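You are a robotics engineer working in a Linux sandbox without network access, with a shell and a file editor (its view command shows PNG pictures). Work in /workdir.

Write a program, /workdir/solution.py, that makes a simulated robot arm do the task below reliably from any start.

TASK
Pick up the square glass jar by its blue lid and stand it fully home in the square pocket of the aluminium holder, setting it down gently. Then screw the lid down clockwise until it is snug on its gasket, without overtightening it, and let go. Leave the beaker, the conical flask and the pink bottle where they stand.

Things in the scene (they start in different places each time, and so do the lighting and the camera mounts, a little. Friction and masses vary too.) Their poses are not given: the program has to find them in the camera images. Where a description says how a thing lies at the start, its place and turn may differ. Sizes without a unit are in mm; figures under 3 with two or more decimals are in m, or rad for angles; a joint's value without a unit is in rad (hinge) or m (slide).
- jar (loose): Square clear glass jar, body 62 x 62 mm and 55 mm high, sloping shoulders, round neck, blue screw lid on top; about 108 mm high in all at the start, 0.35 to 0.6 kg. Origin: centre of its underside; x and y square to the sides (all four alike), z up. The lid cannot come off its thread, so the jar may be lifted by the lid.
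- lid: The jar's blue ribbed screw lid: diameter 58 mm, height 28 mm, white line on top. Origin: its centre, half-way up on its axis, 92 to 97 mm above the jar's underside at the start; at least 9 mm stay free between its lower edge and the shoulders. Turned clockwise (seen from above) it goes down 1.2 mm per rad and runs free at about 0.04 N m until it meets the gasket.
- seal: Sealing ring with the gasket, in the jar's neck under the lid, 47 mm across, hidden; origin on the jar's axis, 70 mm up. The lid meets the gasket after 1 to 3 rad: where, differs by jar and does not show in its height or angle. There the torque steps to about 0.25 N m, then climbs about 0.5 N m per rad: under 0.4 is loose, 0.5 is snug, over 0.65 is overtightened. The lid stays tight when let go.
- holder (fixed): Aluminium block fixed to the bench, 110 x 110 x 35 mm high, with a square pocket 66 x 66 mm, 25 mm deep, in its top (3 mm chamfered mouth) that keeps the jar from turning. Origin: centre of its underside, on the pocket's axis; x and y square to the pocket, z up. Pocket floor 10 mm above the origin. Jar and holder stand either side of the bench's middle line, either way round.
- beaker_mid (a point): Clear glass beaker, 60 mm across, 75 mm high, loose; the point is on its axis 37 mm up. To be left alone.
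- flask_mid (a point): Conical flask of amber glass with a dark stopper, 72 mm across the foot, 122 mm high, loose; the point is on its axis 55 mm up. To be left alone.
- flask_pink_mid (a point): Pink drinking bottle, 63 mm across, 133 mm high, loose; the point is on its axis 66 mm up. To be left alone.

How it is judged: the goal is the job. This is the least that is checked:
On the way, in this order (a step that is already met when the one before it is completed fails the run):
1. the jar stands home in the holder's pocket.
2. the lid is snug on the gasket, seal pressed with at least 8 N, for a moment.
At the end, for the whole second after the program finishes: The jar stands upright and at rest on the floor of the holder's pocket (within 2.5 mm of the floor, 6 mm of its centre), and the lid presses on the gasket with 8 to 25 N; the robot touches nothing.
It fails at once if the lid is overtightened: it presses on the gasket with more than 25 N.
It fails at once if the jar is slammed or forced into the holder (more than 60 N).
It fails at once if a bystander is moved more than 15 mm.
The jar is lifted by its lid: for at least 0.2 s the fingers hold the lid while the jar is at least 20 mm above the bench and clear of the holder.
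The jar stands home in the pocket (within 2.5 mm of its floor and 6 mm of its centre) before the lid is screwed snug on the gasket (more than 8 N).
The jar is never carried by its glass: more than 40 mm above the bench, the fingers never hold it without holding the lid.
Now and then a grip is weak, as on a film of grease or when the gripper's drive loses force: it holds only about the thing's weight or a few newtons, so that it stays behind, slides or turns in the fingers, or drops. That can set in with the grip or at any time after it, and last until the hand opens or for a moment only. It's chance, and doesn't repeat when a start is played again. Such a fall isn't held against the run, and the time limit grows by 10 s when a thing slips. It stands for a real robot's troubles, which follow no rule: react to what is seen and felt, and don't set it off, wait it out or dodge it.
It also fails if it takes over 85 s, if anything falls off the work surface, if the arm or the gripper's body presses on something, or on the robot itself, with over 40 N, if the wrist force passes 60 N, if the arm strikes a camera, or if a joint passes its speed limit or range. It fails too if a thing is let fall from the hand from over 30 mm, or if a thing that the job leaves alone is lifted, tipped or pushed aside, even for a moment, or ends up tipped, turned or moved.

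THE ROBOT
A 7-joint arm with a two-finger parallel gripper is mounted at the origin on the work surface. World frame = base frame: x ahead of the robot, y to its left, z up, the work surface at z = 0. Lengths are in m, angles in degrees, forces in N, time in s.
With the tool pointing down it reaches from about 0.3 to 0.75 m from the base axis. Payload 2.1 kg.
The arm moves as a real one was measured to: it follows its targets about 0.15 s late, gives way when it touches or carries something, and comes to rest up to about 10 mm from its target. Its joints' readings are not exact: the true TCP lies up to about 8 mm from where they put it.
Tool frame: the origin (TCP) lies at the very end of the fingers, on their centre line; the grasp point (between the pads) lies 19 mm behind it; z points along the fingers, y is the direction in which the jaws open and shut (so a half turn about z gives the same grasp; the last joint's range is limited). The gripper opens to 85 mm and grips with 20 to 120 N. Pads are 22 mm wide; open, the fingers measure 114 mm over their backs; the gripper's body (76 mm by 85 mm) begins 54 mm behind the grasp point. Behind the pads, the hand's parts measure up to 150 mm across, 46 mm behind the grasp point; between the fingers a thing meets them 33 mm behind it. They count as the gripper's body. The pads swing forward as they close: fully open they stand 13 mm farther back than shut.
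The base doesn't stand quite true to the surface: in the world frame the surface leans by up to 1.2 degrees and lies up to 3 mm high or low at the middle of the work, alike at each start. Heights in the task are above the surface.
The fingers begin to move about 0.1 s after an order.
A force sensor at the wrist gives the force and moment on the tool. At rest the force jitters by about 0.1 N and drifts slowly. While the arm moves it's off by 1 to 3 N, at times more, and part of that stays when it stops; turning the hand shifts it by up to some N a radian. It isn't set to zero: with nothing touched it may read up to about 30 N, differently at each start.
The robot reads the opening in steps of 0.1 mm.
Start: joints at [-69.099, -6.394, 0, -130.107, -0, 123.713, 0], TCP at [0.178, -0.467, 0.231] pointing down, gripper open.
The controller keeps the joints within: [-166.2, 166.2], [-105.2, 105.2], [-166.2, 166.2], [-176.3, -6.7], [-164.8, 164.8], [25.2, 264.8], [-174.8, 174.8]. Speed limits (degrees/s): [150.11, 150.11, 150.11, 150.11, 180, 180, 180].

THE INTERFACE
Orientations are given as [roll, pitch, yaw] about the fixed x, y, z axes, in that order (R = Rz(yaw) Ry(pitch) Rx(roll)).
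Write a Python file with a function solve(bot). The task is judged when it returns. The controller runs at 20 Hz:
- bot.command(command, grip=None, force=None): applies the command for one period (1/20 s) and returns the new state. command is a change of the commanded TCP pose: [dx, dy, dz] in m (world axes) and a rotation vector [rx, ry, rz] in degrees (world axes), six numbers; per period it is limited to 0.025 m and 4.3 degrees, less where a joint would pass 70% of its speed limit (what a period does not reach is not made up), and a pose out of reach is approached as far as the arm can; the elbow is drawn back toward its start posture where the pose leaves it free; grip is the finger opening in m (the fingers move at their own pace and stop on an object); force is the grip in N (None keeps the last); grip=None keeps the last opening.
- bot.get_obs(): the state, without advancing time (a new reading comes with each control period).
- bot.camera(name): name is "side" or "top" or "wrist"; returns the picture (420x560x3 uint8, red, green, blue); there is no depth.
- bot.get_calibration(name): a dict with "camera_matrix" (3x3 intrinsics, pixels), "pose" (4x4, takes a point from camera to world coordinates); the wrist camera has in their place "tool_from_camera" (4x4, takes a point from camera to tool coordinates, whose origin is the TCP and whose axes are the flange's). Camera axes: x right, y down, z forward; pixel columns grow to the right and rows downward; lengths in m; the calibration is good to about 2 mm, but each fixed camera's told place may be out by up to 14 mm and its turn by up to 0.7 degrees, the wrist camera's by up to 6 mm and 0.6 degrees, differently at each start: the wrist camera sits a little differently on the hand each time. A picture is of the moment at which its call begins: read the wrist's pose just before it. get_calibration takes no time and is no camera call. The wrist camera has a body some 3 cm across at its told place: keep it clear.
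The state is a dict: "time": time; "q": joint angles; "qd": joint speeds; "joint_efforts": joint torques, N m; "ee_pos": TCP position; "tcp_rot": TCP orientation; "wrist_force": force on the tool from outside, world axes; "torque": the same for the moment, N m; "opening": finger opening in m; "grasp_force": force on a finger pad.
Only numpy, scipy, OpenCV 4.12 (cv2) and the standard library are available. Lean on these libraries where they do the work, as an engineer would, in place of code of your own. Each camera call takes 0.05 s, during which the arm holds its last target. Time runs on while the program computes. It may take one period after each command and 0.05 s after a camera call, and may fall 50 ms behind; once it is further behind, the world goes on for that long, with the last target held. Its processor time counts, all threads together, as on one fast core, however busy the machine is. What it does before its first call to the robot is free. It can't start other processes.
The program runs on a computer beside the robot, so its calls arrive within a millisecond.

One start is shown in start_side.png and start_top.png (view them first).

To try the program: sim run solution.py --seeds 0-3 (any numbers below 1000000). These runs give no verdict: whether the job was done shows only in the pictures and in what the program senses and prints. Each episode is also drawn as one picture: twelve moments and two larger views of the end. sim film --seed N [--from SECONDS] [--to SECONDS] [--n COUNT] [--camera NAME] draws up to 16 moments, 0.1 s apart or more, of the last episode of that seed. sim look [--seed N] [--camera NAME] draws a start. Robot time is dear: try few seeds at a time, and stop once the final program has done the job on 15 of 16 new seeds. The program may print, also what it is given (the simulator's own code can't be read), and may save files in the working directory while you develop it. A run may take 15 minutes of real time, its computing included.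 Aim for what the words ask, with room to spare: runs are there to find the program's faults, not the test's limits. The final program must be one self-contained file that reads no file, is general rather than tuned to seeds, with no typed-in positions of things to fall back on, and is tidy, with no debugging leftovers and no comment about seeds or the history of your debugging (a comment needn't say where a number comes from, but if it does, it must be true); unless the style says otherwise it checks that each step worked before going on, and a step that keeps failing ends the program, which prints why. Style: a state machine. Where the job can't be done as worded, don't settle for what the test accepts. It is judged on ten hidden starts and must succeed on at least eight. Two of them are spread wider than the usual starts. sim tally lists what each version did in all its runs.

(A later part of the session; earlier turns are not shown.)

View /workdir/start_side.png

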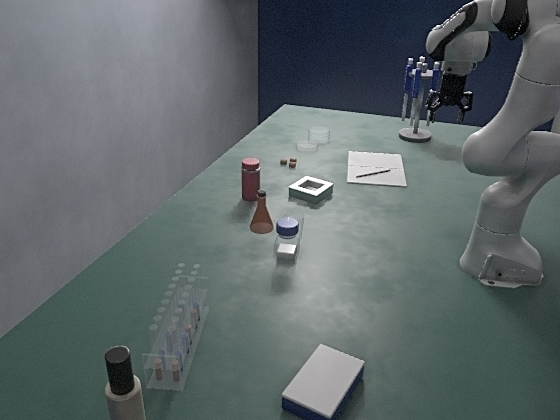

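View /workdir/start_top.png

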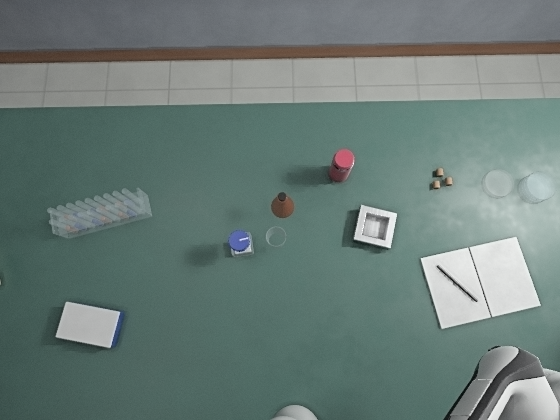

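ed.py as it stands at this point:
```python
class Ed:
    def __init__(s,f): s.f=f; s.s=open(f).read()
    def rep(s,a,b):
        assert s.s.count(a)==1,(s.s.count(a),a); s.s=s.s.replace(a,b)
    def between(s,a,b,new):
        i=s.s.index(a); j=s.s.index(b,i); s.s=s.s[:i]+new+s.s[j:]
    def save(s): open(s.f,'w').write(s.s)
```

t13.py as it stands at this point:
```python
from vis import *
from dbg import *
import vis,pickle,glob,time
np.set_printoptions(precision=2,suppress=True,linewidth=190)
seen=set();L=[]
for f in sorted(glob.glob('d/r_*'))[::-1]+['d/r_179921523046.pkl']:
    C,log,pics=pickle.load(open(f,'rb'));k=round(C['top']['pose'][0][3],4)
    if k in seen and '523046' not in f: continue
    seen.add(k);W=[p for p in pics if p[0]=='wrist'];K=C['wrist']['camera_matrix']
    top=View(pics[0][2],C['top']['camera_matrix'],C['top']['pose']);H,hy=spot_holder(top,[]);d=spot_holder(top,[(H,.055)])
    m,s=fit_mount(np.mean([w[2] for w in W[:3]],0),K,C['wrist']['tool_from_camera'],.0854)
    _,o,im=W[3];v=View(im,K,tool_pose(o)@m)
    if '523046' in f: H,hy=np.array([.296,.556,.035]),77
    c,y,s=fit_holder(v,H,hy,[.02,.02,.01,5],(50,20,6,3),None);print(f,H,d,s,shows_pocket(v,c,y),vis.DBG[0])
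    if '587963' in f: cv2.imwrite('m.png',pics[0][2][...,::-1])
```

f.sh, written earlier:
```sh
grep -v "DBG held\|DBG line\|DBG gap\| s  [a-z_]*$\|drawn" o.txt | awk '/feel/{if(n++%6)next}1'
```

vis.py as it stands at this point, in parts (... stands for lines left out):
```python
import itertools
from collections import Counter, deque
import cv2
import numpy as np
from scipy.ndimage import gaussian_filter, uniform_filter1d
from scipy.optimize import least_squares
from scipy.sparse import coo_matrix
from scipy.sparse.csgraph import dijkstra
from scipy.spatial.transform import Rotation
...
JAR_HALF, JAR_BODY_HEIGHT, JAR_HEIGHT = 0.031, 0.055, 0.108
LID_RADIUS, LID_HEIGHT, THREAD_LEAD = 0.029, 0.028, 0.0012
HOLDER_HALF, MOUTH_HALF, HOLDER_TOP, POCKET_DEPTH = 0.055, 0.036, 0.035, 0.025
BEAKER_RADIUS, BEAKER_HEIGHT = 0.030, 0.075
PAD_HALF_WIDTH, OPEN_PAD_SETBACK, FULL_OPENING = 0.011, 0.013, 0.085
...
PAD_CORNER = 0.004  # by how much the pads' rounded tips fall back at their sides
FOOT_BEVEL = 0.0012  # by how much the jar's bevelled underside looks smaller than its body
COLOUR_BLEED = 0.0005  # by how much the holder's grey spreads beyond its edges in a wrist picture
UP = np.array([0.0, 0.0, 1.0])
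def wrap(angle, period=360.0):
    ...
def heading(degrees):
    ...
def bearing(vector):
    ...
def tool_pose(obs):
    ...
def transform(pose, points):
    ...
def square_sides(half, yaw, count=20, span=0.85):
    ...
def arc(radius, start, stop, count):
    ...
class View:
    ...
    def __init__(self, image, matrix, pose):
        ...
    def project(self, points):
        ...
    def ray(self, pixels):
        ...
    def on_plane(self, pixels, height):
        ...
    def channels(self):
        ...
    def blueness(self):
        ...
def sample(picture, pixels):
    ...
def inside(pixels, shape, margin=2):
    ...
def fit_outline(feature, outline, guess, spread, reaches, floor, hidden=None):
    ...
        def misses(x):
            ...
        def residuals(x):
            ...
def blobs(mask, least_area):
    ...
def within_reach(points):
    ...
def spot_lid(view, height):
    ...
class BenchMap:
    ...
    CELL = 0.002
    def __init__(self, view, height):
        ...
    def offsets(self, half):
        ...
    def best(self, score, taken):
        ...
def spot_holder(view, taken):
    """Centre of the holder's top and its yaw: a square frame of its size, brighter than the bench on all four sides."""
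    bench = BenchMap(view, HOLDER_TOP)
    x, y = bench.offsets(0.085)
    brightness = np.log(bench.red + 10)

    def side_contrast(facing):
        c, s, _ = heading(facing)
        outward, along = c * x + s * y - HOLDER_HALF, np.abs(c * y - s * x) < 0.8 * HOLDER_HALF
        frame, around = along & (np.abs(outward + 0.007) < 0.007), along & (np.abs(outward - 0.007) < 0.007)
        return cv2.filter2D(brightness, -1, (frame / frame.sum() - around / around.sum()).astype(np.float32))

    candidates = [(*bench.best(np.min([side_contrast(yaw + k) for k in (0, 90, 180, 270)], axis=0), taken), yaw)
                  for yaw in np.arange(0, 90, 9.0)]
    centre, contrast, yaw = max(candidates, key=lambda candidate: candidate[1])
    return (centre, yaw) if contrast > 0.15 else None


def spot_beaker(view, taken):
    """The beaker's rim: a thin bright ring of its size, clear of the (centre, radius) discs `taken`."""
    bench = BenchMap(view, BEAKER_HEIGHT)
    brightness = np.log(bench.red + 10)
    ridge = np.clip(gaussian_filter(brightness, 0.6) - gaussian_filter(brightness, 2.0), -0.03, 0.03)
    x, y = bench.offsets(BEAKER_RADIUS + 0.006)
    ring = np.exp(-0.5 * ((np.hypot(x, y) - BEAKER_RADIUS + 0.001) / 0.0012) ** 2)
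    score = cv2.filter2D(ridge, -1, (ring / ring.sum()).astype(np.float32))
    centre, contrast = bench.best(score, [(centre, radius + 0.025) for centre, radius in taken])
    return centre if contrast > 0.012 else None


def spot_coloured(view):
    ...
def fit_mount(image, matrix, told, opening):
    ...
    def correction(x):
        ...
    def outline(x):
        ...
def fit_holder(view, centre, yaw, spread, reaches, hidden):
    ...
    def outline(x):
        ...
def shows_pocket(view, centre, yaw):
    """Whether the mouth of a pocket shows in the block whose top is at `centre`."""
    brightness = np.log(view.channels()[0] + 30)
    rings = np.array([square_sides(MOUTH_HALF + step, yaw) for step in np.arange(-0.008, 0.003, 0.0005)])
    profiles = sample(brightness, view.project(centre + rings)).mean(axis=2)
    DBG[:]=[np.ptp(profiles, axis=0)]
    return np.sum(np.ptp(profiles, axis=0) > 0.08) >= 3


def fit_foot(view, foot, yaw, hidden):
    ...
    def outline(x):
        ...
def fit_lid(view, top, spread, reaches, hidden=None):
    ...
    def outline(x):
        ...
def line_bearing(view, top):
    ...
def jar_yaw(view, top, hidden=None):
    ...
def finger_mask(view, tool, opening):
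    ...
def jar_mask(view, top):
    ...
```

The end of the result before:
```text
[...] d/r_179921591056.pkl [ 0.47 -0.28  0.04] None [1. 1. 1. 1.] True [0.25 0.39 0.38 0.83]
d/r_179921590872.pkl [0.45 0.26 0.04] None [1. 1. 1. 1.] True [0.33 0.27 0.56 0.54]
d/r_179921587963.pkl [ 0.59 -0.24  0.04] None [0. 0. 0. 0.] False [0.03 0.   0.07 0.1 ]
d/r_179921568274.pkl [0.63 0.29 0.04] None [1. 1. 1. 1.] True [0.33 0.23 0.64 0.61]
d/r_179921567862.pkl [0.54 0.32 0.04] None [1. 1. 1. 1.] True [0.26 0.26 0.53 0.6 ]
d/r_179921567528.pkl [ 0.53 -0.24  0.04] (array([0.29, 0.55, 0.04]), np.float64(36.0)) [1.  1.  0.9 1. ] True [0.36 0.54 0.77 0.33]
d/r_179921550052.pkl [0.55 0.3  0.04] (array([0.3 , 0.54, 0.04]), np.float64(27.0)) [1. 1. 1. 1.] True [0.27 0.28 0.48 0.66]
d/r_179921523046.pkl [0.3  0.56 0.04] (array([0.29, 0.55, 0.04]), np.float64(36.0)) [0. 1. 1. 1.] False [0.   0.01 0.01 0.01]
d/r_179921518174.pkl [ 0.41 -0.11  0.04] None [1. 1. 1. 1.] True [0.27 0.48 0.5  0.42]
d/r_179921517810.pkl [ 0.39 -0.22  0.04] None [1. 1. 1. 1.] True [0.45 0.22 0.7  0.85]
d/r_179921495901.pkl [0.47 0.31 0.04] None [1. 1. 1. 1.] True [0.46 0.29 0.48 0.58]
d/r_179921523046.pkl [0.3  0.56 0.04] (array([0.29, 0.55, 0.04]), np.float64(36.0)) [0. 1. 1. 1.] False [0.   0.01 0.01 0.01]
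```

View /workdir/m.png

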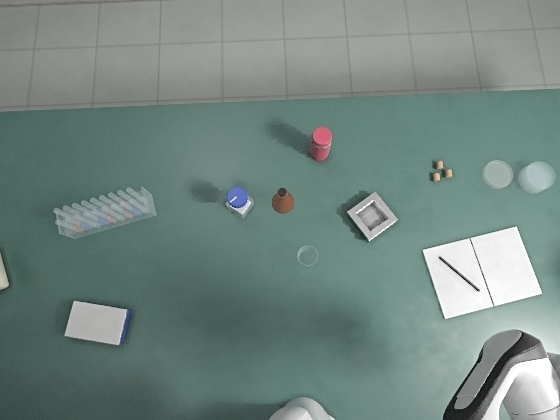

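```bash
cd /workdir; python3 - <<'E'
from ed import Ed
v=Ed('vis.py')
v.rep("    DBG[:]=[np.ptp(profiles, axis=0)]\n","")
v.rep("""    brightness = np.log(bench.red + 10)

    def side_contrast""","""    metal = np.log(bench.red + 10) + 2 * np.minimum(np.log((bench.red + 10) / (bench.green + 10)), 0)

    def side_contrast""")
v.rep("cv2.filter2D(brightness, -1, (frame","cv2.filter2D(metal, -1, (frame")
v.rep("a square frame of its size, brighter than the bench on all four sides.","a square frame of its size, paler than the bench on all four sides.")
v.rep("if contrast > 0.15 else","if contrast > 0.2 else")
v.save()
E
python3 t13.py | cut -c1-90; cat vis.py ctl.py wrap.py > dev.py; sim run dev.py --seeds 7,9,12,13,14,15 > o.txt; sh f.sh
```

```text
d/r_179921594589.pkl [ 0.54 -0.22  0.04] None [1. 1. 1. 1.] True [[[187.03 234.27]
  [194.11 235.45]
  [201.17 236.63]
  [208.22 237.8 ]
  [215.25 238.97]
  [222.27 240.14]
  [229.28 241.31]
  [236.27 242.48]
  [243.25 243.64]
  [250.22 244.8 ]
  [257.17 245.96]
  [264.11 247.12]
  [271.03 248.27]
  [277.94 249.43]
  [284.84 250.57]
  [291.72 251.72]
  [298.59 252.87]
  [305.45 254.01]
  [312.29 255.15]
  [319.12 256.29]]

 [[333.08 247.6 ]
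  [334.61 241.19]
  [336.16 234.72]
  [337.73 228.19]
  [339.31 221.59]
  [340.91 214.92]
  [342.52 208.19]
  [344.15 201.38]
  [345.8  194.51]
  [347.46 187.56]
  [349.14 180.54]
  [350.84 173.45]
  [352.56 166.28]
  [354.29 159.04]
  [356.05 151.71]
  [357.82 144.31]
  [359.61 136.83]
  [361.42 129.27]
  [363.25 121.63]
  [365.1  113.9 ]]

 [[355.49  98.33]
  [347.85  96.87]
  [340.2   95.41]
  [332.53  93.95]
  [324.84  92.49]
  [317.13  91.02]
  [309.41  89.55]
  [301.67  88.08]
  [293.92  86.6 ]
  [286.14  85.13]
  [278.35  83.64]
  [270.55  82.16]
  [262.72  80.67]
  [254.88  79.17]
  [247.02  77.68]
  [239.14  76.18]
  [231.25  74.67]
  [223.33  73.17]
  [215.4   71.66]
  [207.45  70.14]]

 [[192.5   81.39]
  [191.57  89.49]
  [190.65  97.5 ]
  [189.73 105.42]
  [188.83 113.26]
  [187.94 121.  ]
  [187.06 128.67]
  [186.19 136.25]
  [185.32 143.75]
  [184.47 151.17]
  [183.62 158.51]
  [182.79 165.78]
  [181.96 172.96]
  [181.14 180.08]
  [180.33 187.11]
  [179.53 194.08]
  [178.74 200.97]
  [177.95 207.79]
  [177.18 214.55]
  [176.41 221.23]]]
d/r_179921592688.pkl [0.4  0.16 0.04] (array([0.28, 0.54, 0.04]), np.float64(36.0)) [1. 1.
  [158.38 185.88]
  [163.36 191.46]
  [168.3  197.  ]
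  [173.2  202.49]
  [178.06 207.93]
  [182.88 213.33]
  [187.66 218.68]
  [192.4  223.99]
  [197.1  229.25]
  [201.76 234.47]
  [206.38 239.65]
  [210.97 244.78]
  [215.51 249.88]
  [220.02 254.93]
  [224.5  259.94]
  [228.94 264.91]
  [233.34 269.84]
  [237.71 274.73]
  [242.04 279.59]]

 [[258.1  281.43]
  [263.43 277.7 ]
  [268.8  273.95]
  [274.2  270.18]
  [279.63 266.38]
  [285.1  262.55]
  [290.6  258.71]
  [296.14 254.84]
  [301.71 250.94]
  [307.32 247.02]
  [312.96 243.08]
  [318.64 239.11]
  [324.35 235.11]
  [330.1  231.1 ]
  [335.88 227.05]
  [341.71 222.98]
  [347.57 218.88]
  [353.47 214.76]
  [359.4  210.61]
  [365.38 206.43]]

 [[368.67 190.09]
  [364.56 184.5 ]
  [360.42 178.85]
  [356.24 173.16]
  [352.02 167.42]
  [347.76 161.63]
  [343.47 155.79]
  [339.14 149.9 ]
  [334.78 143.95]
  [330.37 137.96]
  [325.92 131.9 ]
  [321.44 125.8 ]
  [316.91 119.64]
  [312.35 113.42]
  [307.74 107.15]
  [303.09 100.82]
  [298.4   94.44]
  [293.66  87.99]
  [288.88  81.48]
  [284.06  74.92]]

 [[265.31  72.39]
  [259.08  77.48]
  [252.88  82.53]
  [246.74  87.55]
  [240.63  92.53]
  [234.57  97.47]
  [228.55 102.39]
  [222.57 107.26]
  [216.64 112.11]
  [210.74 116.92]
  [204.89 121.69]
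  [199.07 126.44]
  [193.3  131.15]
  [187.57 135.82]
  [181.87 140.47]
  [176.22 145.09]
  [170.6  149.67]
  [165.02 154.22]
  [159.48 158.74]
  [153.97 163.24]]]
d/r_179921591576.pkl [0.49 0.1  0.04] (array([0.29, 0.54, 0.04]), np.float64(36.0)) [1. 1.
  [190.73 247.03]
  [197.38 249.59]
  [204.01 252.15]
  [210.6  254.69]
  [217.17 257.22]
  [223.71 259.74]
  [230.23 262.25]
  [236.72 264.75]
  [243.18 267.24]
  [249.62 269.72]
  [256.03 272.19]
  [262.41 274.65]
  [268.77 277.11]
  [275.11 279.55]
  [281.42 281.98]
  [287.7  284.4 ]
  [293.96 286.81]
  [300.2  289.22]
  [306.41 291.61]]

 [[321.56 286.24]
  [324.46 280.59]
  [327.39 274.89]
  [330.34 269.14]
  [333.32 263.34]
  [336.32 257.48]
  [339.36 251.57]
  [342.42 245.6 ]
  [345.51 239.58]
  [348.62 233.51]
  [351.77 227.37]
  [354.95 221.18]
  [358.16 214.93]
  [361.39 208.62]
  [364.66 202.25]
  [367.96 195.82]
  [371.29 189.32]
  [374.66 182.77]
  [378.06 176.15]
  [381.49 169.46]]

 [[376.07 153.17]
  [369.32 150.2 ]
  [362.55 147.23]
  [355.74 144.24]
  [348.9  141.24]
  [342.04 138.22]
  [335.14 135.19]
  [328.21 132.15]
  [321.26 129.09]
  [314.27 126.02]
  [307.25 122.94]
  [300.19 119.84]
  [293.11 116.73]
  [285.99 113.61]
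  [278.84 110.47]
  [271.66 107.31]
  [264.45 104.15]
  [257.2  100.96]
  [249.93  97.77]
  [242.61  94.56]]

 [[225.51 101.67]
  [222.7  109.04]
  [219.93 116.33]
  [217.18 123.55]
  [214.46 130.7 ]
  [211.76 137.78]
  [209.1  144.79]
  [206.45 151.72]
  [203.84 158.59]
  [201.25 165.39]
  [198.69 172.13]
  [196.15 178.79]
  [193.64 185.4 ]
  [191.15 191.94]
  [188.68 198.42]
  [186.24 204.83]
  [183.82 211.19]
  [181.42 217.48]
  [179.05 223.72]
  [176.7  229.89]]]
d/r_179921591056.pkl [ 0.47 -0.28  0.04] (array([0.28, 0.55, 0.04]), np.float64(36.0)) [1.
  [183.39 220.25]
  [189.56 223.94]
  [195.69 227.61]
  [201.79 231.25]
  [207.86 234.88]
  [213.89 238.48]
  [219.88 242.07]
  [225.84 245.63]
  [231.77 249.18]
  [237.67 252.7 ]
  [243.53 256.21]
  [249.36 259.69]
  [255.16 263.16]
  [260.92 266.6 ]
  [266.65 270.03]
  [272.35 273.44]
  [278.02 276.82]
  [283.66 280.19]
  [289.27 283.55]]

 [[305.   280.69]
  [308.87 275.61]
  [312.76 270.49]
  [316.69 265.32]
  [320.65 260.12]
  [324.64 254.86]
  [328.66 249.57]
  [332.72 244.23]
  [336.81 238.85]
  [340.94 233.42]
  [345.1  227.95]
  [349.29 222.43]
  [353.52 216.86]
  [357.79 211.25]
  [362.09 205.59]
  [366.43 199.88]
  [370.81 194.12]
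  [375.22 188.31]
  [379.68 182.45]
  [384.17 176.54]]

 [[382.01 159.77]
  [376.13 155.71]
  [370.21 151.63]
  [364.26 147.52]
  [358.27 143.38]
  [352.24 139.23]
  [346.18 135.04]
  [340.08 130.83]
  [333.94 126.6 ]
  [327.76 122.33]
  [321.55 118.05]
  [315.29 113.73]
  [309.   109.39]
  [302.67 105.02]
  [296.29 100.62]
  [289.88  96.2 ]
  [283.43  91.74]
  [276.93  87.26]
  [270.4   82.75]
  [263.82  78.21]]

 [[245.62  82.03]
  [241.46  88.8 ]
  [237.33  95.51]
  [233.24 102.16]
  [229.19 108.74]
  [225.17 115.27]
  [221.19 121.73]
  [217.25 128.14]
  [213.34 134.49]
  [209.47 140.78]
  [205.63 147.01]
  [201.83 153.19]
  [198.06 159.32]
  [194.32 165.39]
  [190.62 171.41]
  [186.94 177.38]
  [183.3  183.29]
  [179.7  189.15]
  [176.12 194.96]
  [172.57 200.73]]]
d/r_179921590872.pkl [0.45 0.26 0.04] (array([0.29, 0.55, 0.04]), np.float64(36.0)) [1. 1.
  [193.38 119.03]
  [193.48 126.81]
  [193.57 134.51]
  [193.65 142.12]
  [193.74 149.65]
  [193.83 157.09]
  [193.92 164.46]
  [194.   171.75]
  [194.09 178.96]
  [194.17 186.1 ]
  [194.25 193.16]
  [194.33 200.15]
  [194.41 207.06]
  [194.49 213.9 ]
  [194.57 220.68]
  [194.65 227.38]
  [194.73 234.02]
  [194.81 240.59]
  [194.88 247.09]]

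 [[206.69 258.38]
  [213.65 258.7 ]
  [220.61 259.02]
  [227.57 259.34]
  [234.52 259.66]
  [241.47 259.98]
  [248.42 260.29]
  [255.36 260.61]
  [262.3  260.93]
  [269.23 261.25]
  [276.16 261.57]
  [283.09 261.88]
  [290.01 262.2 ]
  [296.93 262.52]
  [303.84 262.84]
  [310.76 263.15]
  [317.67 263.47]
  [324.57 263.79]
  [331.47 264.1 ]
  [338.37 264.42]]

 [[351.1  254.32]
  [351.81 247.89]
  [352.52 241.4 ]
  [353.25 234.84]
  [353.98 228.22]
  [354.72 221.52]
  [355.46 214.76]
  [356.22 207.93]
  [356.98 201.03]
  [357.75 194.05]
  [358.53 187.  ]
  [359.31 179.88]
  [360.11 172.68]
  [360.91 165.4 ]
  [361.72 158.05]
  [362.54 150.61]
  [363.37 143.1 ]
  [364.21 135.5 ]
  [365.06 127.82]
  [365.92 120.05]]

 [[354.39 106.17]
  [346.64 105.76]
  [338.88 105.36]
  [331.12 104.96]
  [323.35 104.55]
  [315.58 104.15]
  [307.8  103.74]
  [300.02 103.34]
  [292.23 102.94]
  [284.44 102.53]
  [276.65 102.13]
  [268.85 101.72]
  [261.05 101.31]
  [253.24 100.91]
  [245.42 100.5 ]
  [237.61 100.1 ]
  [229.78  99.69]
  [221.95  99.28]
  [214.12  98.87]
  [206.29  98.47]]]
d/r_179921587963.pkl [ 0.59 -0.24  0.04] None [0. 0. 0. 0.] False [[[536.76 704.83]
  [541.21 703.81]
  [545.68 702.79]
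  [550.17 701.77]
  [554.66 700.75]
  [559.16 699.72]
  [563.67 698.69]
  [568.2  697.66]
  [572.73 696.62]
  [577.28 695.58]
  [581.84 694.54]
  [586.41 693.5 ]
  [590.99 692.45]
  [595.58 691.41]
  [600.18 690.35]
  [604.8  689.3 ]
  [609.42 688.25]
  [614.06 687.19]
  [618.71 686.13]
  [623.36 685.06]]

 [[630.09 678.93]
  [629.42 676.32]
  [628.74 673.69]
  [628.07 671.05]
  [627.38 668.39]
  [626.7  665.71]
  [626.01 663.02]
  [625.31 660.31]
  [624.61 657.58]
  [623.91 654.83]
  [623.2  652.07]
  [622.48 649.29]
  [621.77 646.49]
  [621.04 643.67]
  [620.32 640.84]
  [619.58 637.98]
  [618.85 635.11]
  [618.11 632.22]
  [617.36 629.31]
  [616.61 626.38]]

 [[606.96 623.48]
  [601.98 624.71]
  [597.01 625.93]
  [592.05 627.15]
  [587.11 628.36]
  [582.18 629.57]
  [577.27 630.78]
  [572.36 631.98]
  [567.47 633.18]
  [562.6  634.38]
  [557.73 635.58]
  [552.88 636.77]
  [548.04 637.96]
  [543.22 639.14]
  [538.4  640.32]
  [533.6  641.5 ]
  [528.81 642.68]
  [524.04 643.85]
  [519.27 645.02]
  [514.52 646.19]]

 [[508.4  652.81]
  [509.47 655.57]
  [510.54 658.31]
  [511.6  661.04]
  [512.66 663.75]
  [513.7  666.44]
  [514.74 669.12]
  [515.78 671.77]
  [516.81 674.42]
  [517.83 677.04]
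  [518.84 679.65]
  [519.85 682.24]
  [520.86 684.82]
  [521.85 687.38]
  [522.84 689.93]
  [523.83 692.46]
  [524.81 694.97]
  [525.78 697.47]
  [526.74 699.96]
  [527.71 702.43]]]
d/r_179921568274.pkl [0.63 0.29 0.04] (array([ 0.81, -0.05,  0.04]), np.float64(36.0)) [1.
  [204.2  180.69]
  [208.06 187.02]
  [211.9  193.3 ]
  [215.7  199.52]
  [219.46 205.68]
  [223.19 211.79]
  [226.89 217.84]
  [230.56 223.84]
  [234.19 229.78]
  [237.79 235.68]
  [241.35 241.52]
  [244.89 247.31]
  [248.4  253.05]
  [251.87 258.73]
  [255.32 264.37]
  [258.73 269.96]
  [262.12 275.51]
  [265.47 281.  ]
  [268.8  286.45]]

 [[284.39 290.6 ]
  [290.44 287.67]
  [296.51 284.72]
  [302.6  281.76]
  [308.73 278.79]
  [314.88 275.81]
  [321.06 272.81]
  [327.27 269.8 ]
  [333.51 266.77]
  [339.78 263.73]
  [346.07 260.68]
  [352.39 257.61]
  [358.75 254.53]
  [365.13 251.44]
  [371.54 248.33]
  [377.98 245.2 ]
  [384.45 242.07]
  [390.95 238.91]
  [397.48 235.75]
  [404.05 232.56]]

 [[410.36 217.17]
  [407.5  211.12]
  [404.6  205.02]
  [401.68 198.86]
  [398.74 192.64]
  [395.76 186.37]
  [392.76 180.04]
  [389.73 173.65]
  [386.68 167.2 ]
  [383.59 160.69]
  [380.48 154.12]
  [377.33 147.49]
  [374.16 140.8 ]
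  [370.95 134.04]
  [367.72 127.21]
  [364.45 120.33]
  [361.16 113.37]
  [357.83 106.35]
  [354.47  99.26]
  [351.07  92.1 ]]

 [[333.32  86.53]
  [326.23  90.44]
  [319.16  94.33]
  [312.14  98.2 ]
  [305.15 102.05]
  [298.2  105.88]
  [291.28 109.69]
  [284.39 113.48]
  [277.55 117.25]
  [270.73 121.  ]
  [263.96 124.73]
  [257.21 128.45]
  [250.5  132.14]
  [243.82 135.82]
  [237.18 139.48]
  [230.57 143.12]
  [223.99 146.74]
  [217.45 150.35]
  [210.93 153.93]
  [204.45 157.5 ]]]
d/r_179921567862.pkl [0.54 0.31 0.04] (array([0.28, 0.54, 0.04]), np.float64(36.0)) [1. 1.
  [172.98 200.95]
  [178.66 205.89]
  [184.31 210.79]
  [189.9  215.66]
  [195.46 220.49]
  [200.98 225.29]
  [206.45 230.05]
  [211.89 234.78]
  [217.29 239.47]
  [222.64 244.12]
  [227.96 248.75]
  [233.24 253.34]
  [238.49 257.9 ]
  [243.69 262.42]
  [248.86 266.91]
  [253.99 271.37]
  [259.08 275.8 ]
  [264.14 280.2 ]
  [269.16 284.57]]

 [[285.64 284.4 ]
  [290.53 279.93]
  [295.47 275.43]
  [300.44 270.9 ]
  [305.44 266.34]
  [310.48 261.74]
  [315.56 257.11]
  [320.67 252.44]
  [325.82 247.74]
  [331.01 243.01]
  [336.24 238.24]
  [341.51 233.44]
  [346.81 228.6 ]
  [352.16 223.72]
  [357.54 218.81]
  [362.97 213.86]
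  [368.44 208.87]
  [373.95 203.84]
  [379.5  198.78]
  [385.09 193.68]]

 [[386.25 176.47]
  [381.24 171.31]
  [376.19 166.11]
  [371.1  160.87]
  [365.98 155.59]
  [360.81 150.26]
  [355.6  144.9 ]
  [350.35 139.49]
  [345.06 134.04]
  [339.73 128.55]
  [334.36 123.02]
  [328.94 117.44]
  [323.48 111.81]
  [317.97 106.14]
  [312.43 100.42]
  [306.83  94.66]
  [301.19  88.85]
  [295.51  83.  ]
  [289.77  77.09]
  [283.99  71.14]]

 [[264.69  71.35]
  [259.09  77.43]
  [253.53  83.46]
  [248.02  89.44]
  [242.55  95.37]
  [237.12 101.25]
  [231.75 107.09]
  [226.41 112.87]
  [221.12 118.61]
  [215.87 124.3 ]
  [210.66 129.95]
  [205.49 135.55]
  [200.37 141.11]
  [195.29 146.63]
  [190.24 152.1 ]
  [185.24 157.52]
  [180.27 162.91]
  [175.34 168.25]
  [170.46 173.55]
  [165.61 178.81]]]
d/r_179921567528.pkl [ 0.53 -0.24  0.04] (array([0.29, 0.55, 0.04]), np.float64(36.0)) [1.
  [197.37 237.95]
  [204.17 239.41]
  [210.96 240.87]
  [217.73 242.33]
  [224.49 243.78]
  [231.23 245.23]
  [237.95 246.68]
  [244.67 248.12]
  [251.36 249.56]
  [258.04 251.  ]
  [264.71 252.44]
  [271.36 253.87]
  [278.   255.29]
  [284.62 256.72]
  [291.22 258.14]
  [297.81 259.56]
  [304.39 260.97]
  [310.95 262.38]
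  [317.5  263.79]]

 [[331.43 256.04]
  [333.24 249.94]
  [335.06 243.78]
  [336.9  237.56]
  [338.75 231.28]
  [340.63 224.94]
  [342.52 218.54]
  [344.44 212.07]
  [346.37 205.54]
  [348.32 198.95]
  [350.29 192.29]
  [352.28 185.57]
  [354.28 178.77]
  [356.31 171.91]
  [358.36 164.98]
  [360.43 157.97]
  [362.53 150.9 ]
  [364.64 143.75]
  [366.78 136.53]
  [368.93 129.23]]

 [[360.46 113.88]
  [353.2  112.12]
  [345.91 110.36]
  [338.61 108.58]
  [331.29 106.81]
  [323.95 105.03]
  [316.59 103.25]
  [309.22 101.46]
  [301.82  99.67]
  [294.41  97.87]
  [286.98  96.07]
  [279.53  94.26]
  [272.06  92.45]
  [264.57  90.63]
  [257.06  88.81]
  [249.54  86.99]
  [241.99  85.16]
  [234.43  83.32]
  [226.84  81.48]
  [219.24  79.64]]

 [[204.17  89.66]
  [202.83  97.37]
  [201.5  105.  ]
  [200.19 112.56]
  [198.89 120.03]
  [197.6  127.42]
  [196.33 134.74]
  [195.07 141.98]
  [193.83 149.15]
  [192.6  156.24]
  [191.38 163.27]
  [190.17 170.22]
  [188.97 177.1 ]
  [187.79 183.91]
  [186.62 190.66]
  [185.45 197.33]
  [184.31 203.94]
  [183.17 210.49]
  [182.04 216.97]
  [180.93 223.39]]]
d/r_179921550052.pkl [0.55 0.3  0.04] (array([ 0.8 , -0.09,  0.04]), np.float64(36.0)) [1.
  [163.74 179.79]
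  [168.35 185.68]
  [172.93 191.52]
  [177.47 197.32]
  [181.97 203.06]
  [186.44 208.76]
  [190.87 214.42]
  [195.26 220.02]
  [199.62 225.58]
  [203.94 231.1 ]
  [208.22 236.57]
  [212.48 242.  ]
  [216.7  247.39]
  [220.88 252.73]
  [225.03 258.03]
  [229.15 263.29]
  [233.24 268.5 ]
  [237.29 273.68]
  [241.32 278.82]]

 [[257.29 281.53]
  [262.87 278.05]
  [268.49 274.54]
  [274.14 271.02]
  [279.81 267.47]
  [285.52 263.91]
  [291.26 260.33]
  [297.02 256.73]
  [302.83 253.11]
  [308.66 249.47]
  [314.52 245.8 ]
  [320.42 242.12]
  [326.35 238.42]
  [332.31 234.7 ]
  [338.3  230.96]
  [344.33 227.2 ]
  [350.39 223.41]
  [356.48 219.61]
  [362.61 215.78]
  [368.78 211.93]]

 [[373.   195.81]
  [369.27 190.  ]
  [365.51 184.14]
  [361.71 178.23]
  [357.88 172.28]
  [354.03 166.27]
  [350.13 160.21]
  [346.21 154.1 ]
  [342.25 147.94]
  [338.26 141.73]
  [334.23 135.46]
  [330.17 129.14]
  [326.07 122.76]
  [321.94 116.32]
  [317.77 109.83]
  [313.56 103.29]
  [309.32  96.68]
  [305.03  90.01]
  [300.71  83.29]
  [296.35  76.5 ]]

 [[277.97  72.87]
  [271.46  77.54]
  [265.    82.17]
  [258.58  86.78]
  [252.19  91.35]
  [245.85  95.9 ]
  [239.54 100.43]
  [233.27 104.92]
  [227.04 109.39]
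  [220.85 113.83]
< truncated lines 821-905 >
  [251.33  67.14]
  [244.2   69.25]
  [237.08  71.34]
  [229.98  73.44]
  [222.9   75.53]
  [215.84  77.61]
  [208.8   79.68]
  [201.78  81.76]]]
d/r_179921518174.pkl [ 0.41 -0.11  0.04] None [1. 1. 1. 1.] True [[[188.84 218.07]
  [195.94 217.34]
  [203.04 216.61]
  [210.15 215.88]
  [217.27 215.14]
  [224.39 214.41]
  [231.51 213.67]
  [238.65 212.94]
  [245.78 212.2 ]
  [252.93 211.46]
  [260.08 210.72]
  [267.23 209.99]
  [274.4  209.25]
  [281.56 208.51]
  [288.74 207.77]
  [295.92 207.03]
  [303.1  206.29]
  [310.29 205.54]
  [317.49 204.8 ]
  [324.7  204.06]]

 [[335.98 191.18]
  [335.5  184.14]
  [335.01 177.04]
  [334.52 169.85]
  [334.02 162.6 ]
  [333.51 155.26]
  [333.   147.85]
  [332.48 140.36]
  [331.96 132.79]
  [331.44 125.13]
  [330.9  117.4 ]
  [330.36 109.58]
  [329.82 101.67]
  [329.27  93.68]
  [328.71  85.6 ]
  [328.15  77.43]
  [327.58  69.16]
  [327.    60.81]
  [326.42  52.35]
  [325.83  43.81]]

 [[311.2   30.8 ]
  [303.07  31.72]
  [294.96  32.64]
  [286.85  33.56]
  [278.75  34.47]
  [270.66  35.39]
  [262.58  36.31]
  [254.5   37.22]
  [246.43  38.14]
  [238.37  39.05]
  [230.31  39.96]
  [222.27  40.87]
  [214.23  41.78]
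  [206.19  42.69]
  [198.17  43.6 ]
  [190.15  44.51]
  [182.14  45.42]
  [174.14  46.32]
  [166.15  47.23]
  [158.16  48.13]]

 [[147.48  63.85]
  [149.06  72.2 ]
  [150.63  80.46]
  [152.18  88.62]
  [153.71  96.69]
  [155.22 104.68]
  [156.72 112.57]
  [158.2  120.39]
  [159.67 128.11]
  [161.12 135.76]
  [162.55 143.32]
  [163.97 150.8 ]
  [165.37 158.21]
  [166.76 165.53]
  [168.14 172.78]
  [169.5  179.95]
  [170.84 187.05]
  [172.18 194.08]
  [173.49 201.03]
  [174.8  207.92]]]
d/r_179921517810.pkl [ 0.39 -0.22  0.04] (array([0.29, 0.54, 0.04]), np.float64(36.0)) [1.
  [226.97 242.21]
  [234.03 242.12]
  [241.08 242.04]
  [248.13 241.96]
  [255.18 241.87]
  [262.23 241.79]
  [269.28 241.71]
  [276.33 241.62]
  [283.38 241.54]
  [290.42 241.46]
  [297.47 241.37]
  [304.52 241.29]
  [311.56 241.21]
  [318.61 241.12]
  [325.65 241.04]
  [332.69 240.96]
  [339.74 240.87]
  [346.78 240.79]
  [353.82 240.71]]

 [[366.22 229.49]
  [366.57 222.79]
  [366.93 216.02]
  [367.3  209.18]
  [367.67 202.28]
  [368.04 195.3 ]
  [368.41 188.25]
  [368.79 181.13]
  [369.18 173.94]
  [369.56 166.67]
  [369.95 159.32]
  [370.35 151.9 ]
  [370.75 144.39]
  [371.15 136.81]
  [371.56 129.15]
  [371.97 121.4 ]
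  [372.39 113.57]
  [372.81 105.65]
  [373.24  97.65]
  [373.67  89.56]]

 [[361.13  75.93]
  [353.22  76.02]
  [345.3   76.11]
  [337.38  76.19]
  [329.46  76.28]
  [321.54  76.36]
  [313.62  76.45]
  [305.69  76.53]
  [297.77  76.62]
  [289.85  76.71]
  [281.92  76.79]
  [274.    76.88]
  [266.07  76.96]
  [258.15  77.05]
  [250.22  77.13]
  [242.29  77.22]
  [234.36  77.3 ]
  [226.43  77.39]
  [218.5   77.48]
  [210.57  77.56]]

 [[198.18  91.47]
  [198.71  99.56]
  [199.23 107.56]
  [199.75 115.47]
  [200.27 123.3 ]
  [200.78 131.05]
  [201.28 138.71]
  [201.78 146.29]
  [202.27 153.79]
  [202.76 161.21]
  [203.24 168.56]
  [203.72 175.82]
  [204.19 183.01]
  [204.66 190.13]
  [205.12 197.18]
  [205.58 204.15]
  [206.04 211.05]
  [206.48 217.89]
  [206.93 224.65]
  [207.37 231.35]]]
d/r_179921495901.pkl [0.47 0.31 0.04] (array([0.3 , 0.55, 0.04]), np.float64(36.0)) [1. 1.
  [231.51  70.03]
  [229.51  78.18]
  [227.53  86.24]
  [225.57  94.21]
  [223.63 102.09]
  [221.72 109.89]
  [219.82 117.6 ]
  [217.94 125.23]
  [216.09 132.78]
  [214.25 140.25]
  [212.44 147.64]
  [210.64 154.96]
  [208.86 162.19]
  [207.1  169.35]
  [205.36 176.44]
  [203.64 183.45]
  [201.93 190.39]
  [200.24 197.26]
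  [198.57 204.07]]

 [[207.77 218.58]
  [214.87 220.53]
  [221.96 222.46]
  [229.03 224.39]
  [236.07 226.32]
  [243.1  228.24]
  [250.1  230.15]
  [257.09 232.06]
  [264.05 233.97]
  [271.   235.86]
  [277.93 237.76]
  [284.83 239.64]
  [291.72 241.52]
  [298.58 243.4 ]
  [305.43 245.27]
  [312.26 247.14]
  [319.07 249.  ]
  [325.86 250.85]
  [332.63 252.7 ]
  [339.38 254.55]]

 [[354.61 247.09]
  [356.99 240.71]
  [359.41 234.28]
  [361.84 227.78]
  [364.3  221.21]
  [366.79 214.58]
  [369.3  207.88]
  [371.83 201.12]
  [374.39 194.28]
  [376.98 187.37]
  [379.6  180.4 ]
  [382.24 173.35]
  [384.91 166.22]
  [387.6  159.03]
  [390.33 151.75]
  [393.08 144.4 ]
  [395.87 136.97]
  [398.68 129.47]
  [401.52 121.88]
  [404.4  114.2 ]]

 [[396.79  97.28]
  [389.3   94.96]
  [381.79  92.64]
  [374.25  90.3 ]
  [366.69  87.96]
  [359.11  85.61]
  [351.5   83.25]
  [343.87  80.89]
  [336.21  78.51]
  [328.53  76.13]
  [320.82  73.75]
  [313.09  71.35]
  [305.34  68.95]
  [297.56  66.54]
  [289.75  64.12]
  [281.92  61.69]
  [274.06  59.26]
  [266.18  56.82]
  [258.27  54.37]
  [250.34  51.91]]]
d/r_179921523046.pkl [0.3  0.56 0.04] (array([0.29, 0.55, 0.04]), np.float64(36.0)) [0. 1.
  [196.49 104.71]
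  [198.85 111.86]
  [201.19 118.94]
  [203.51 125.95]
  [205.8  132.89]
  [208.07 139.76]
  [210.32 146.56]
  [212.55 153.3 ]
  [214.75 159.97]
  [216.94 166.58]
  [219.1  173.13]
  [221.24 179.61]
  [223.37 186.03]
  [225.47 192.4 ]
  [227.55 198.7 ]
  [229.61 204.94]
  [231.66 211.13]
  [233.68 217.25]
  [235.69 223.32]]

 [[249.64 230.57]
  [256.   228.9 ]
  [262.37 227.21]
  [268.76 225.53]
  [275.17 223.84]
  [281.59 222.14]
  [288.03 220.44]
  [294.48 218.74]
  [300.95 217.04]
  [307.44 215.32]
  [313.94 213.61]
  [320.45 211.89]
  [326.99 210.17]
  [333.54 208.44]
  [340.1  206.71]
  [346.68 204.97]
  [353.28 203.23]
  [359.89 201.48]
  [366.52 199.74]
  [373.17 197.98]]

 [[382.09 184.39]
  [380.72 177.97]
  [379.34 171.48]
  [377.95 164.93]
  [376.55 158.31]
  [375.13 151.63]
  [373.69 144.89]
  [372.25 138.08]
  [370.79 131.2 ]
  [369.31 124.26]
  [367.82 117.24]
  [366.31 110.16]
  [364.79 103.  ]
  [363.26  95.78]
  [361.71  88.48]
  [360.14  81.1 ]
  [358.56  73.65]
  [356.96  66.12]
  [355.34  58.52]
  [353.71  50.83]]

 [[338.52  41.43]
  [331.14  43.6 ]
  [323.79  45.77]
  [316.45  47.94]
  [309.14  50.09]
  [301.84  52.24]
  [294.57  54.39]
  [287.31  56.53]
  [280.08  58.66]
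  [272.86  60.79]
  [265.67  62.91]
  [258.49  65.03]
  [251.33  67.14]
  [244.2   69.25]
  [237.08  71.34]
  [229.98  73.44]
  [222.9   75.53]
  [215.84  77.61]
  [208.8   79.68]
  [201.78  81.76]]]
seed 7: ran (38.71 s, 0.36 s of it while the program computed)
  peaks (forces smoothed over 0.04 s; joint_speed as a share of its limit): {'wrist_N': 13.67, 'joint_speed': 0.27}
  printed:
      0.0 s    DBG [0.518 0.256 0.108] [ 0.466 -0.282  0.035] 25 [ 0.504 -0.034  0.075]
      3.3 s    DBG mount [-0.1 -1.   1.6] [1.   1.   1.   0.67 1.   1.  ]
      3.4 s    DBG holder [ 468.2 -284.3   33.8] 25.2 [1. 1. 1. 1.]
      5.6 s    DBG lid [523.9 257.2 113.3] 1 [1.   0.78]
      6.8 s    DBG lid [523.3 258.6 112. ] 1 [1.   0.72]
     10.5 s    DBG grip 0.0563 75.0 [  0.4  -0.  -28.5] [-0.07 -0.05 -1.11 -0.02  0.04 -0.  ]
     15.6 s    DBG jar yaw 25.5 4.2
     15.6 s    DBG foot [ 1.   0.1 -0. ] 25.5 [1. 1.]
     17.4 s    DBG holder [ 469.3 -283.1   33.8] 25.2 [0.15 0.05 1.   1.  ] foot [ 471.  -283.1   48.7]
     22.0 s    DBG landed [  1.   -0.1 -25.1] (array([0.43, 0.97, 6.86, 0.21, 0.05, 0.01]), array([-24.,  -6.]))
     23.7 s    DBG lid [ 470.7 -283.   116.9] 1 [0.97 0.64]
     27.4 s    DBG grip 0.0563 75.2 [  0.1  -0.  -27.4] [ 0.6  -0.47 -1.1  -0.03 -0.04 -0.  ]
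     32.9 s    DBG step at 159.0
     34.7 s    DBG stop at 184.9
     35.8 s    the lid held 0.51 N m
     37.4 s    DBG lid [ 467.6 -287.5  111.9] 1 [1.   0.75]
    Done: the jar is home and its lid is snug.
    /workdir/d/r_179921614784.pkl
seed 9: ran (37.32 s, 0.37 s of it while the program computed)
  peaks (forces smoothed over 0.04 s; joint_speed as a share of its limit): {'wrist_N': 9.72, 'joint_speed': 0.28}
  printed:
      0.0 s    DBG [0.656 0.166 0.108] [ 0.59  -0.236  0.035] 26 [ 0.476 -0.03   0.075]
      4.2 s    DBG mount [-0.3  3.4  1.4] [1. 1. 1. 1. 1. 1.]
      4.3 s    DBG holder [ 583.5 -247.7   33.7] 32.8 [1. 1. 1. 1.]
      6.3 s    DBG lid [644.7 157.7 111.7] 1 [1.   0.83]
      7.6 s    DBG lid [644.  159.6 110.9] 1 [0.97 0.61]
      9.9 s    DBG grip 0.0563 75.3 [ -0.6  -0.  -27.4] [ 0.76  0.11  0.71  0.05 -0.1   0.02]
     16.3 s    DBG jar yaw 33.0 5.2
     16.3 s    DBG foot [-0.3 -0.   0. ] 33.1 [1. 1.]
     18.1 s    DBG holder [ 584.3 -246.    33.7] 32.8 [0.2  0.15 1.   1.  ] foot [ 585.2 -244.9   48.8]
     22.4 s    DBG landed [  0.3  -0.4 -24.5] (array([-0.07,  0.42,  7.21,  0.07,  0.26, -0.  ]), array([-34.,  -3.]))
     24.1 s    DBG lid [ 585.3 -245.8  118.1] 1 [1.   0.67]
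     27.8 s    DBG grip 0.0561 75.8 [  0.1  -0.  -27.6] [ 0.51 -0.09 -0.9  -0.01  0.    0.01]
     31.3 s    DBG step at 87.4
     33.1 s    DBG stop at 114.0
     34.2 s    the lid held 0.51 N m
     36.0 s    DBG lid [ 585.1 -246.   114.8] 1 [0.92 0.75]
    Done: the jar is home and its lid is snug.
    /workdir/d/r_179921615266.pkl
seed 12: ran (43.77 s, 0.37 s of it while the program computed)
  peaks (forces smoothed over 0.04 s; joint_speed as a share of its limit): {'wrist_N': 10.52, 'joint_speed': 0.4}
  printed:
      0.0 s    DBG [0.428 0.256 0.108] [ 0.544 -0.218  0.035] 27 [ 0.496 -0.034  0.075]
      3.5 s    DBG mount [1.9 0.5 3.8] [1.   1.   1.   0.83 1.   1.  ]
      3.5 s    DBG holder [ 552.  -234.2   34.5] 58.3 [1.   1.   0.95 1.  ]
      5.9 s    DBG lid [431.4 247.7 112.9] 1 [1.   0.78]
      7.8 s    DBG lid [431.1 249.2 112.3] 1 [1.   0.64]
     10.6 s    DBG grip 0.0563 74.9 [ -0.2  -0.  -28.3] [-0.01  0.5  -2.02  0.16  0.07 -0.01]
     15.5 s    DBG jar yaw 58.0 3.9
     15.5 s    DBG foot [ 0.   0.4 -0. ] 58.3 [1. 1.]
     17.3 s    DBG holder [ 552.  -231.8   34.4] 58.3 [0.15 0.15 1.   1.  ] foot [ 554.6 -234.1   49.2]
     22.5 s    DBG landed [  0.8  -0.2 -26.7] (array([-0.13,  0.69,  7.26,  0.08,  0.15, -0.01]), array([-17., -12.]))
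     24.1 s    DBG lid [ 553.  -231.5  115.9] 1 [1.  0.5]
     26.4 s    DBG grip 0.0563 74.9 [  0.2  -0.  -28.2] [ 0.55 -0.52 -0.04 -0.08 -0.06  0.01]
     29.5 s    DBG step at 68.1
     30.7 s    DBG stop at 87.8
     31.8 s    the lid held 0.45 N m
     31.8 s    the lid is not snug yet
     34.1 s    DBG lid [ 552.3 -232.   115.2] 1 [1.   0.58]
     37.7 s    DBG grip 0.0563 75.2 [ -0.6  -0.  -28.1] [-0.9   0.89  0.82  0.35  0.31  0.02]
     38.2 s    DBG step at 0.7
     38.7 s    DBG stop at 6.1
     39.8 s    the lid held 0.50 N m
     42.4 s    DBG lid [ 552.5 -233.   116.3] 1 [1.   0.72]
    Done: the jar is home and its lid is snug.
    /workdir/d/r_179921615112.pkl
seed 13: ran (46.03 s, 0.28 s of it while the program computed)
  peaks (forces smoothed over 0.04 s; joint_speed as a share of its limit): {'wrist_N': 12.82, 'joint_speed': 0.25}
  printed:
      0.0 s    DBG [0.588 0.181 0.108] [ 0.578 -0.106  0.035] 25 [0.566 0.036 0.075]
      4.2 s    DBG mount [-0.2  4.2  2.5] [1. 1. 1. 1. 1. 1.]
      4.3 s    DBG holder [ 570.3 -119.4   34.7] 49.4 [1. 1. 1. 1.]
      6.0 s    DBG lid [578.2 168.9 111. ] 1 [1.   0.78]
      7.3 s    DBG lid [577.9 170.6 110.6] 1 [0.97 0.53]
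     11.0 s    DBG grip 0.0563 75.2 [  0.5  -0.  -28.3] [ 0.81 -0.05  0.53 -0.04 -0.1  -0.01]
     15.2 s    DBG jar yaw 48.5 5.8
     15.2 s    DBG foot [-0.2 -0.5  0. ] 48.7 [1. 1.]
     17.0 s    DBG holder [ 570.9 -117.7   34.7] 49.5 [0.2 0.1 1.  1. ] foot [ 571.5 -122.4   49. ]
     19.8 s    DBG landed [ 1.  -0.2 -1.5] (array([-1.46, -0.02,  8.21,  0.09,  0.32,  0.02]), array([ 5., 10.]))
     21.0 s    the jar caught on the pocket's mouth
     22.5 s    DBG landed [-1.  -1.7 -1.7] (array([-0.93, -0.14,  8.88,  0.09,  0.53,  0.03]), array([-31.,  14.]))
     23.8 s    the jar caught on the pocket's mouth
     25.6 s    DBG landed [ 0.1 -2.2 -1. ] (array([-0.94,  1.21,  7.71,  0.18,  0.46, -0.04]), array([-28., -16.]))
     26.9 s    the jar caught on the pocket's mouth
     30.7 s    DBG landed [  2.6  -0.7 -25.3] (array([-1.78,  1.04,  7.53,  0.3 ,  0.59,  0.03]), array([-19.,   5.]))
     32.5 s    DBG lid [ 573.9 -117.9  117.9] 1 [1.   0.56]
     36.2 s    DBG grip 0.0561 75.9 [ -0.    0.  -27.3] [ 0.5   0.   -1.67  0.03  0.03  0.  ]
     39.8 s    DBG step at 87.9
     41.8 s    DBG stop at 116.3
     42.9 s    the lid held 0.51 N m
     44.7 s    DBG lid [ 572.4 -118.1  114.5] 1 [1.   0.78]
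    Done: the jar is home and its lid is snug.
    /workdir/d/r_179921615455.pkl
seed 14: ran (39.6 s, 0.35 s of it while the program computed)
  peaks (forces smoothed over 0.04 s; joint_speed as a share of its limit): {'wrist_N': 10.09, 'joint_speed': 0.42}
  printed:
      0.0 s    DBG [0.412 0.332 0.108] [ 0.66  -0.152  0.035] 26 [0.518 0.038 0.075]
      3.7 s    DBG mount [-2.8  2.1  0.9] [1. 1. 1. 1. 1. 1.]
      3.8 s    DBG holder [ 670.1 -170.5   33.3] 16.2 [1. 1. 1. 1.]
      7.0 s    DBG lid [421.4 317.7 114.8] 1 [1.   0.72]
      9.1 s    DBG lid [420.5 319.1 114.1] 1 [1.   0.64]
     12.8 s    DBG grip 0.0561 75.7 [  1.2  -0.  -27.4] [ 0.91  0.12 -0.35  0.03 -0.21  0.01]
     18.1 s    DBG jar yaw 17.0 4.7
     18.1 s    DBG foot [-0.1 -0.6  0. ] 17.0 [1. 1.]
     19.9 s    DBG holder [ 670.  -168.6   33.3] 16.3 [0.15 0.2  1.   1.  ] foot [ 673.  -170.4   47.8]
     25.1 s    DBG landed [  0.7  -0.6 -25.4] (array([-0.96,  0.01,  7.65, -0.04,  0.36, -0.  ]), array([-16.,  -6.]))
     26.8 s    DBG lid [ 671.6 -169.7  116.5] 1 [1.   0.53]
     30.5 s    DBG grip 0.0561 75.7 [  0.7  -0.  -27.5] [-0.08 -0.33 -1.26 -0.07  0.11  0.01]
     33.5 s    DBG step at 72.0
     35.3 s    DBG stop at 98.5
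     36.4 s    the lid held 0.51 N m
     38.2 s    DBG lid [ 670.2 -169.2  114.1] 1 [0.97 0.67]
    Done: the jar is home and its lid is snug.
    /workdir/d/r_179921618719.pkl
seed 15: ran (34.7 s, 0.35 s of it while the program computed)
  peaks (forces smoothed over 0.04 s; joint_speed as a share of its limit): {'wrist_N': 7.39, 'joint_speed': 0.21}
  printed:
      0.0 s    DBG [ 0.476 -0.097  0.108] [0.56  0.07  0.035] 25 [0.378 0.002 0.075]
      5.0 s    DBG mount [ 0.9 -4.6  3.5] [1.   1.   1.   0.92 1.   1.  ]
      5.1 s    DBG holder [567.   64.2  37.3] 76.7 [1. 1. 1. 1.]
      6.3 s    DBG lid [ 479.1 -103.7  111.4] 1 [1.   0.72]
      7.5 s    DBG lid [ 478.8 -101.8  108.1] 1 [0.94 0.56]
     11.3 s    DBG grip 0.0563 75.7 [  0.1  -0.  -27.8] [ 0.75 -0.15 -0.52 -0.01 -0.13 -0.  ]
     13.8 s    DBG jar yaw 76.0 4.7
     13.8 s    DBG foot [ 0.3  0.2 -0. ] 76.1 [1. 1.]
     15.6 s    DBG holder [566.1  65.1  37.3] 76.8 [0.15 0.15 1.   1.  ] foot [567.4  63.2  52.7]
     20.1 s    DBG landed [  0.4   0.2 -26.3] (array([-0.91, -0.15,  7.29, -0.01,  0.3 , -0.03]), array([-10.,   3.]))
     21.7 s    DBG lid [566.4  65.8 118.6] 1 [0.94 0.64]
     25.4 s    DBG grip 0.0563 75.9 [ -0.1  -0.  -27.7] [ 0.73  0.03 -1.5   0.02 -0.11  0.01]
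     28.7 s    DBG step at 75.8
     30.6 s    DBG stop at 103.2
     31.8 s    the lid held 0.56 N m
     33.4 s    DBG lid [568.   62.8 118.8] 1 [1.   0.72]
    Done: the jar is home and its lid is snug.
    /workdir/d/r_179921619130.pkl
6 run
```

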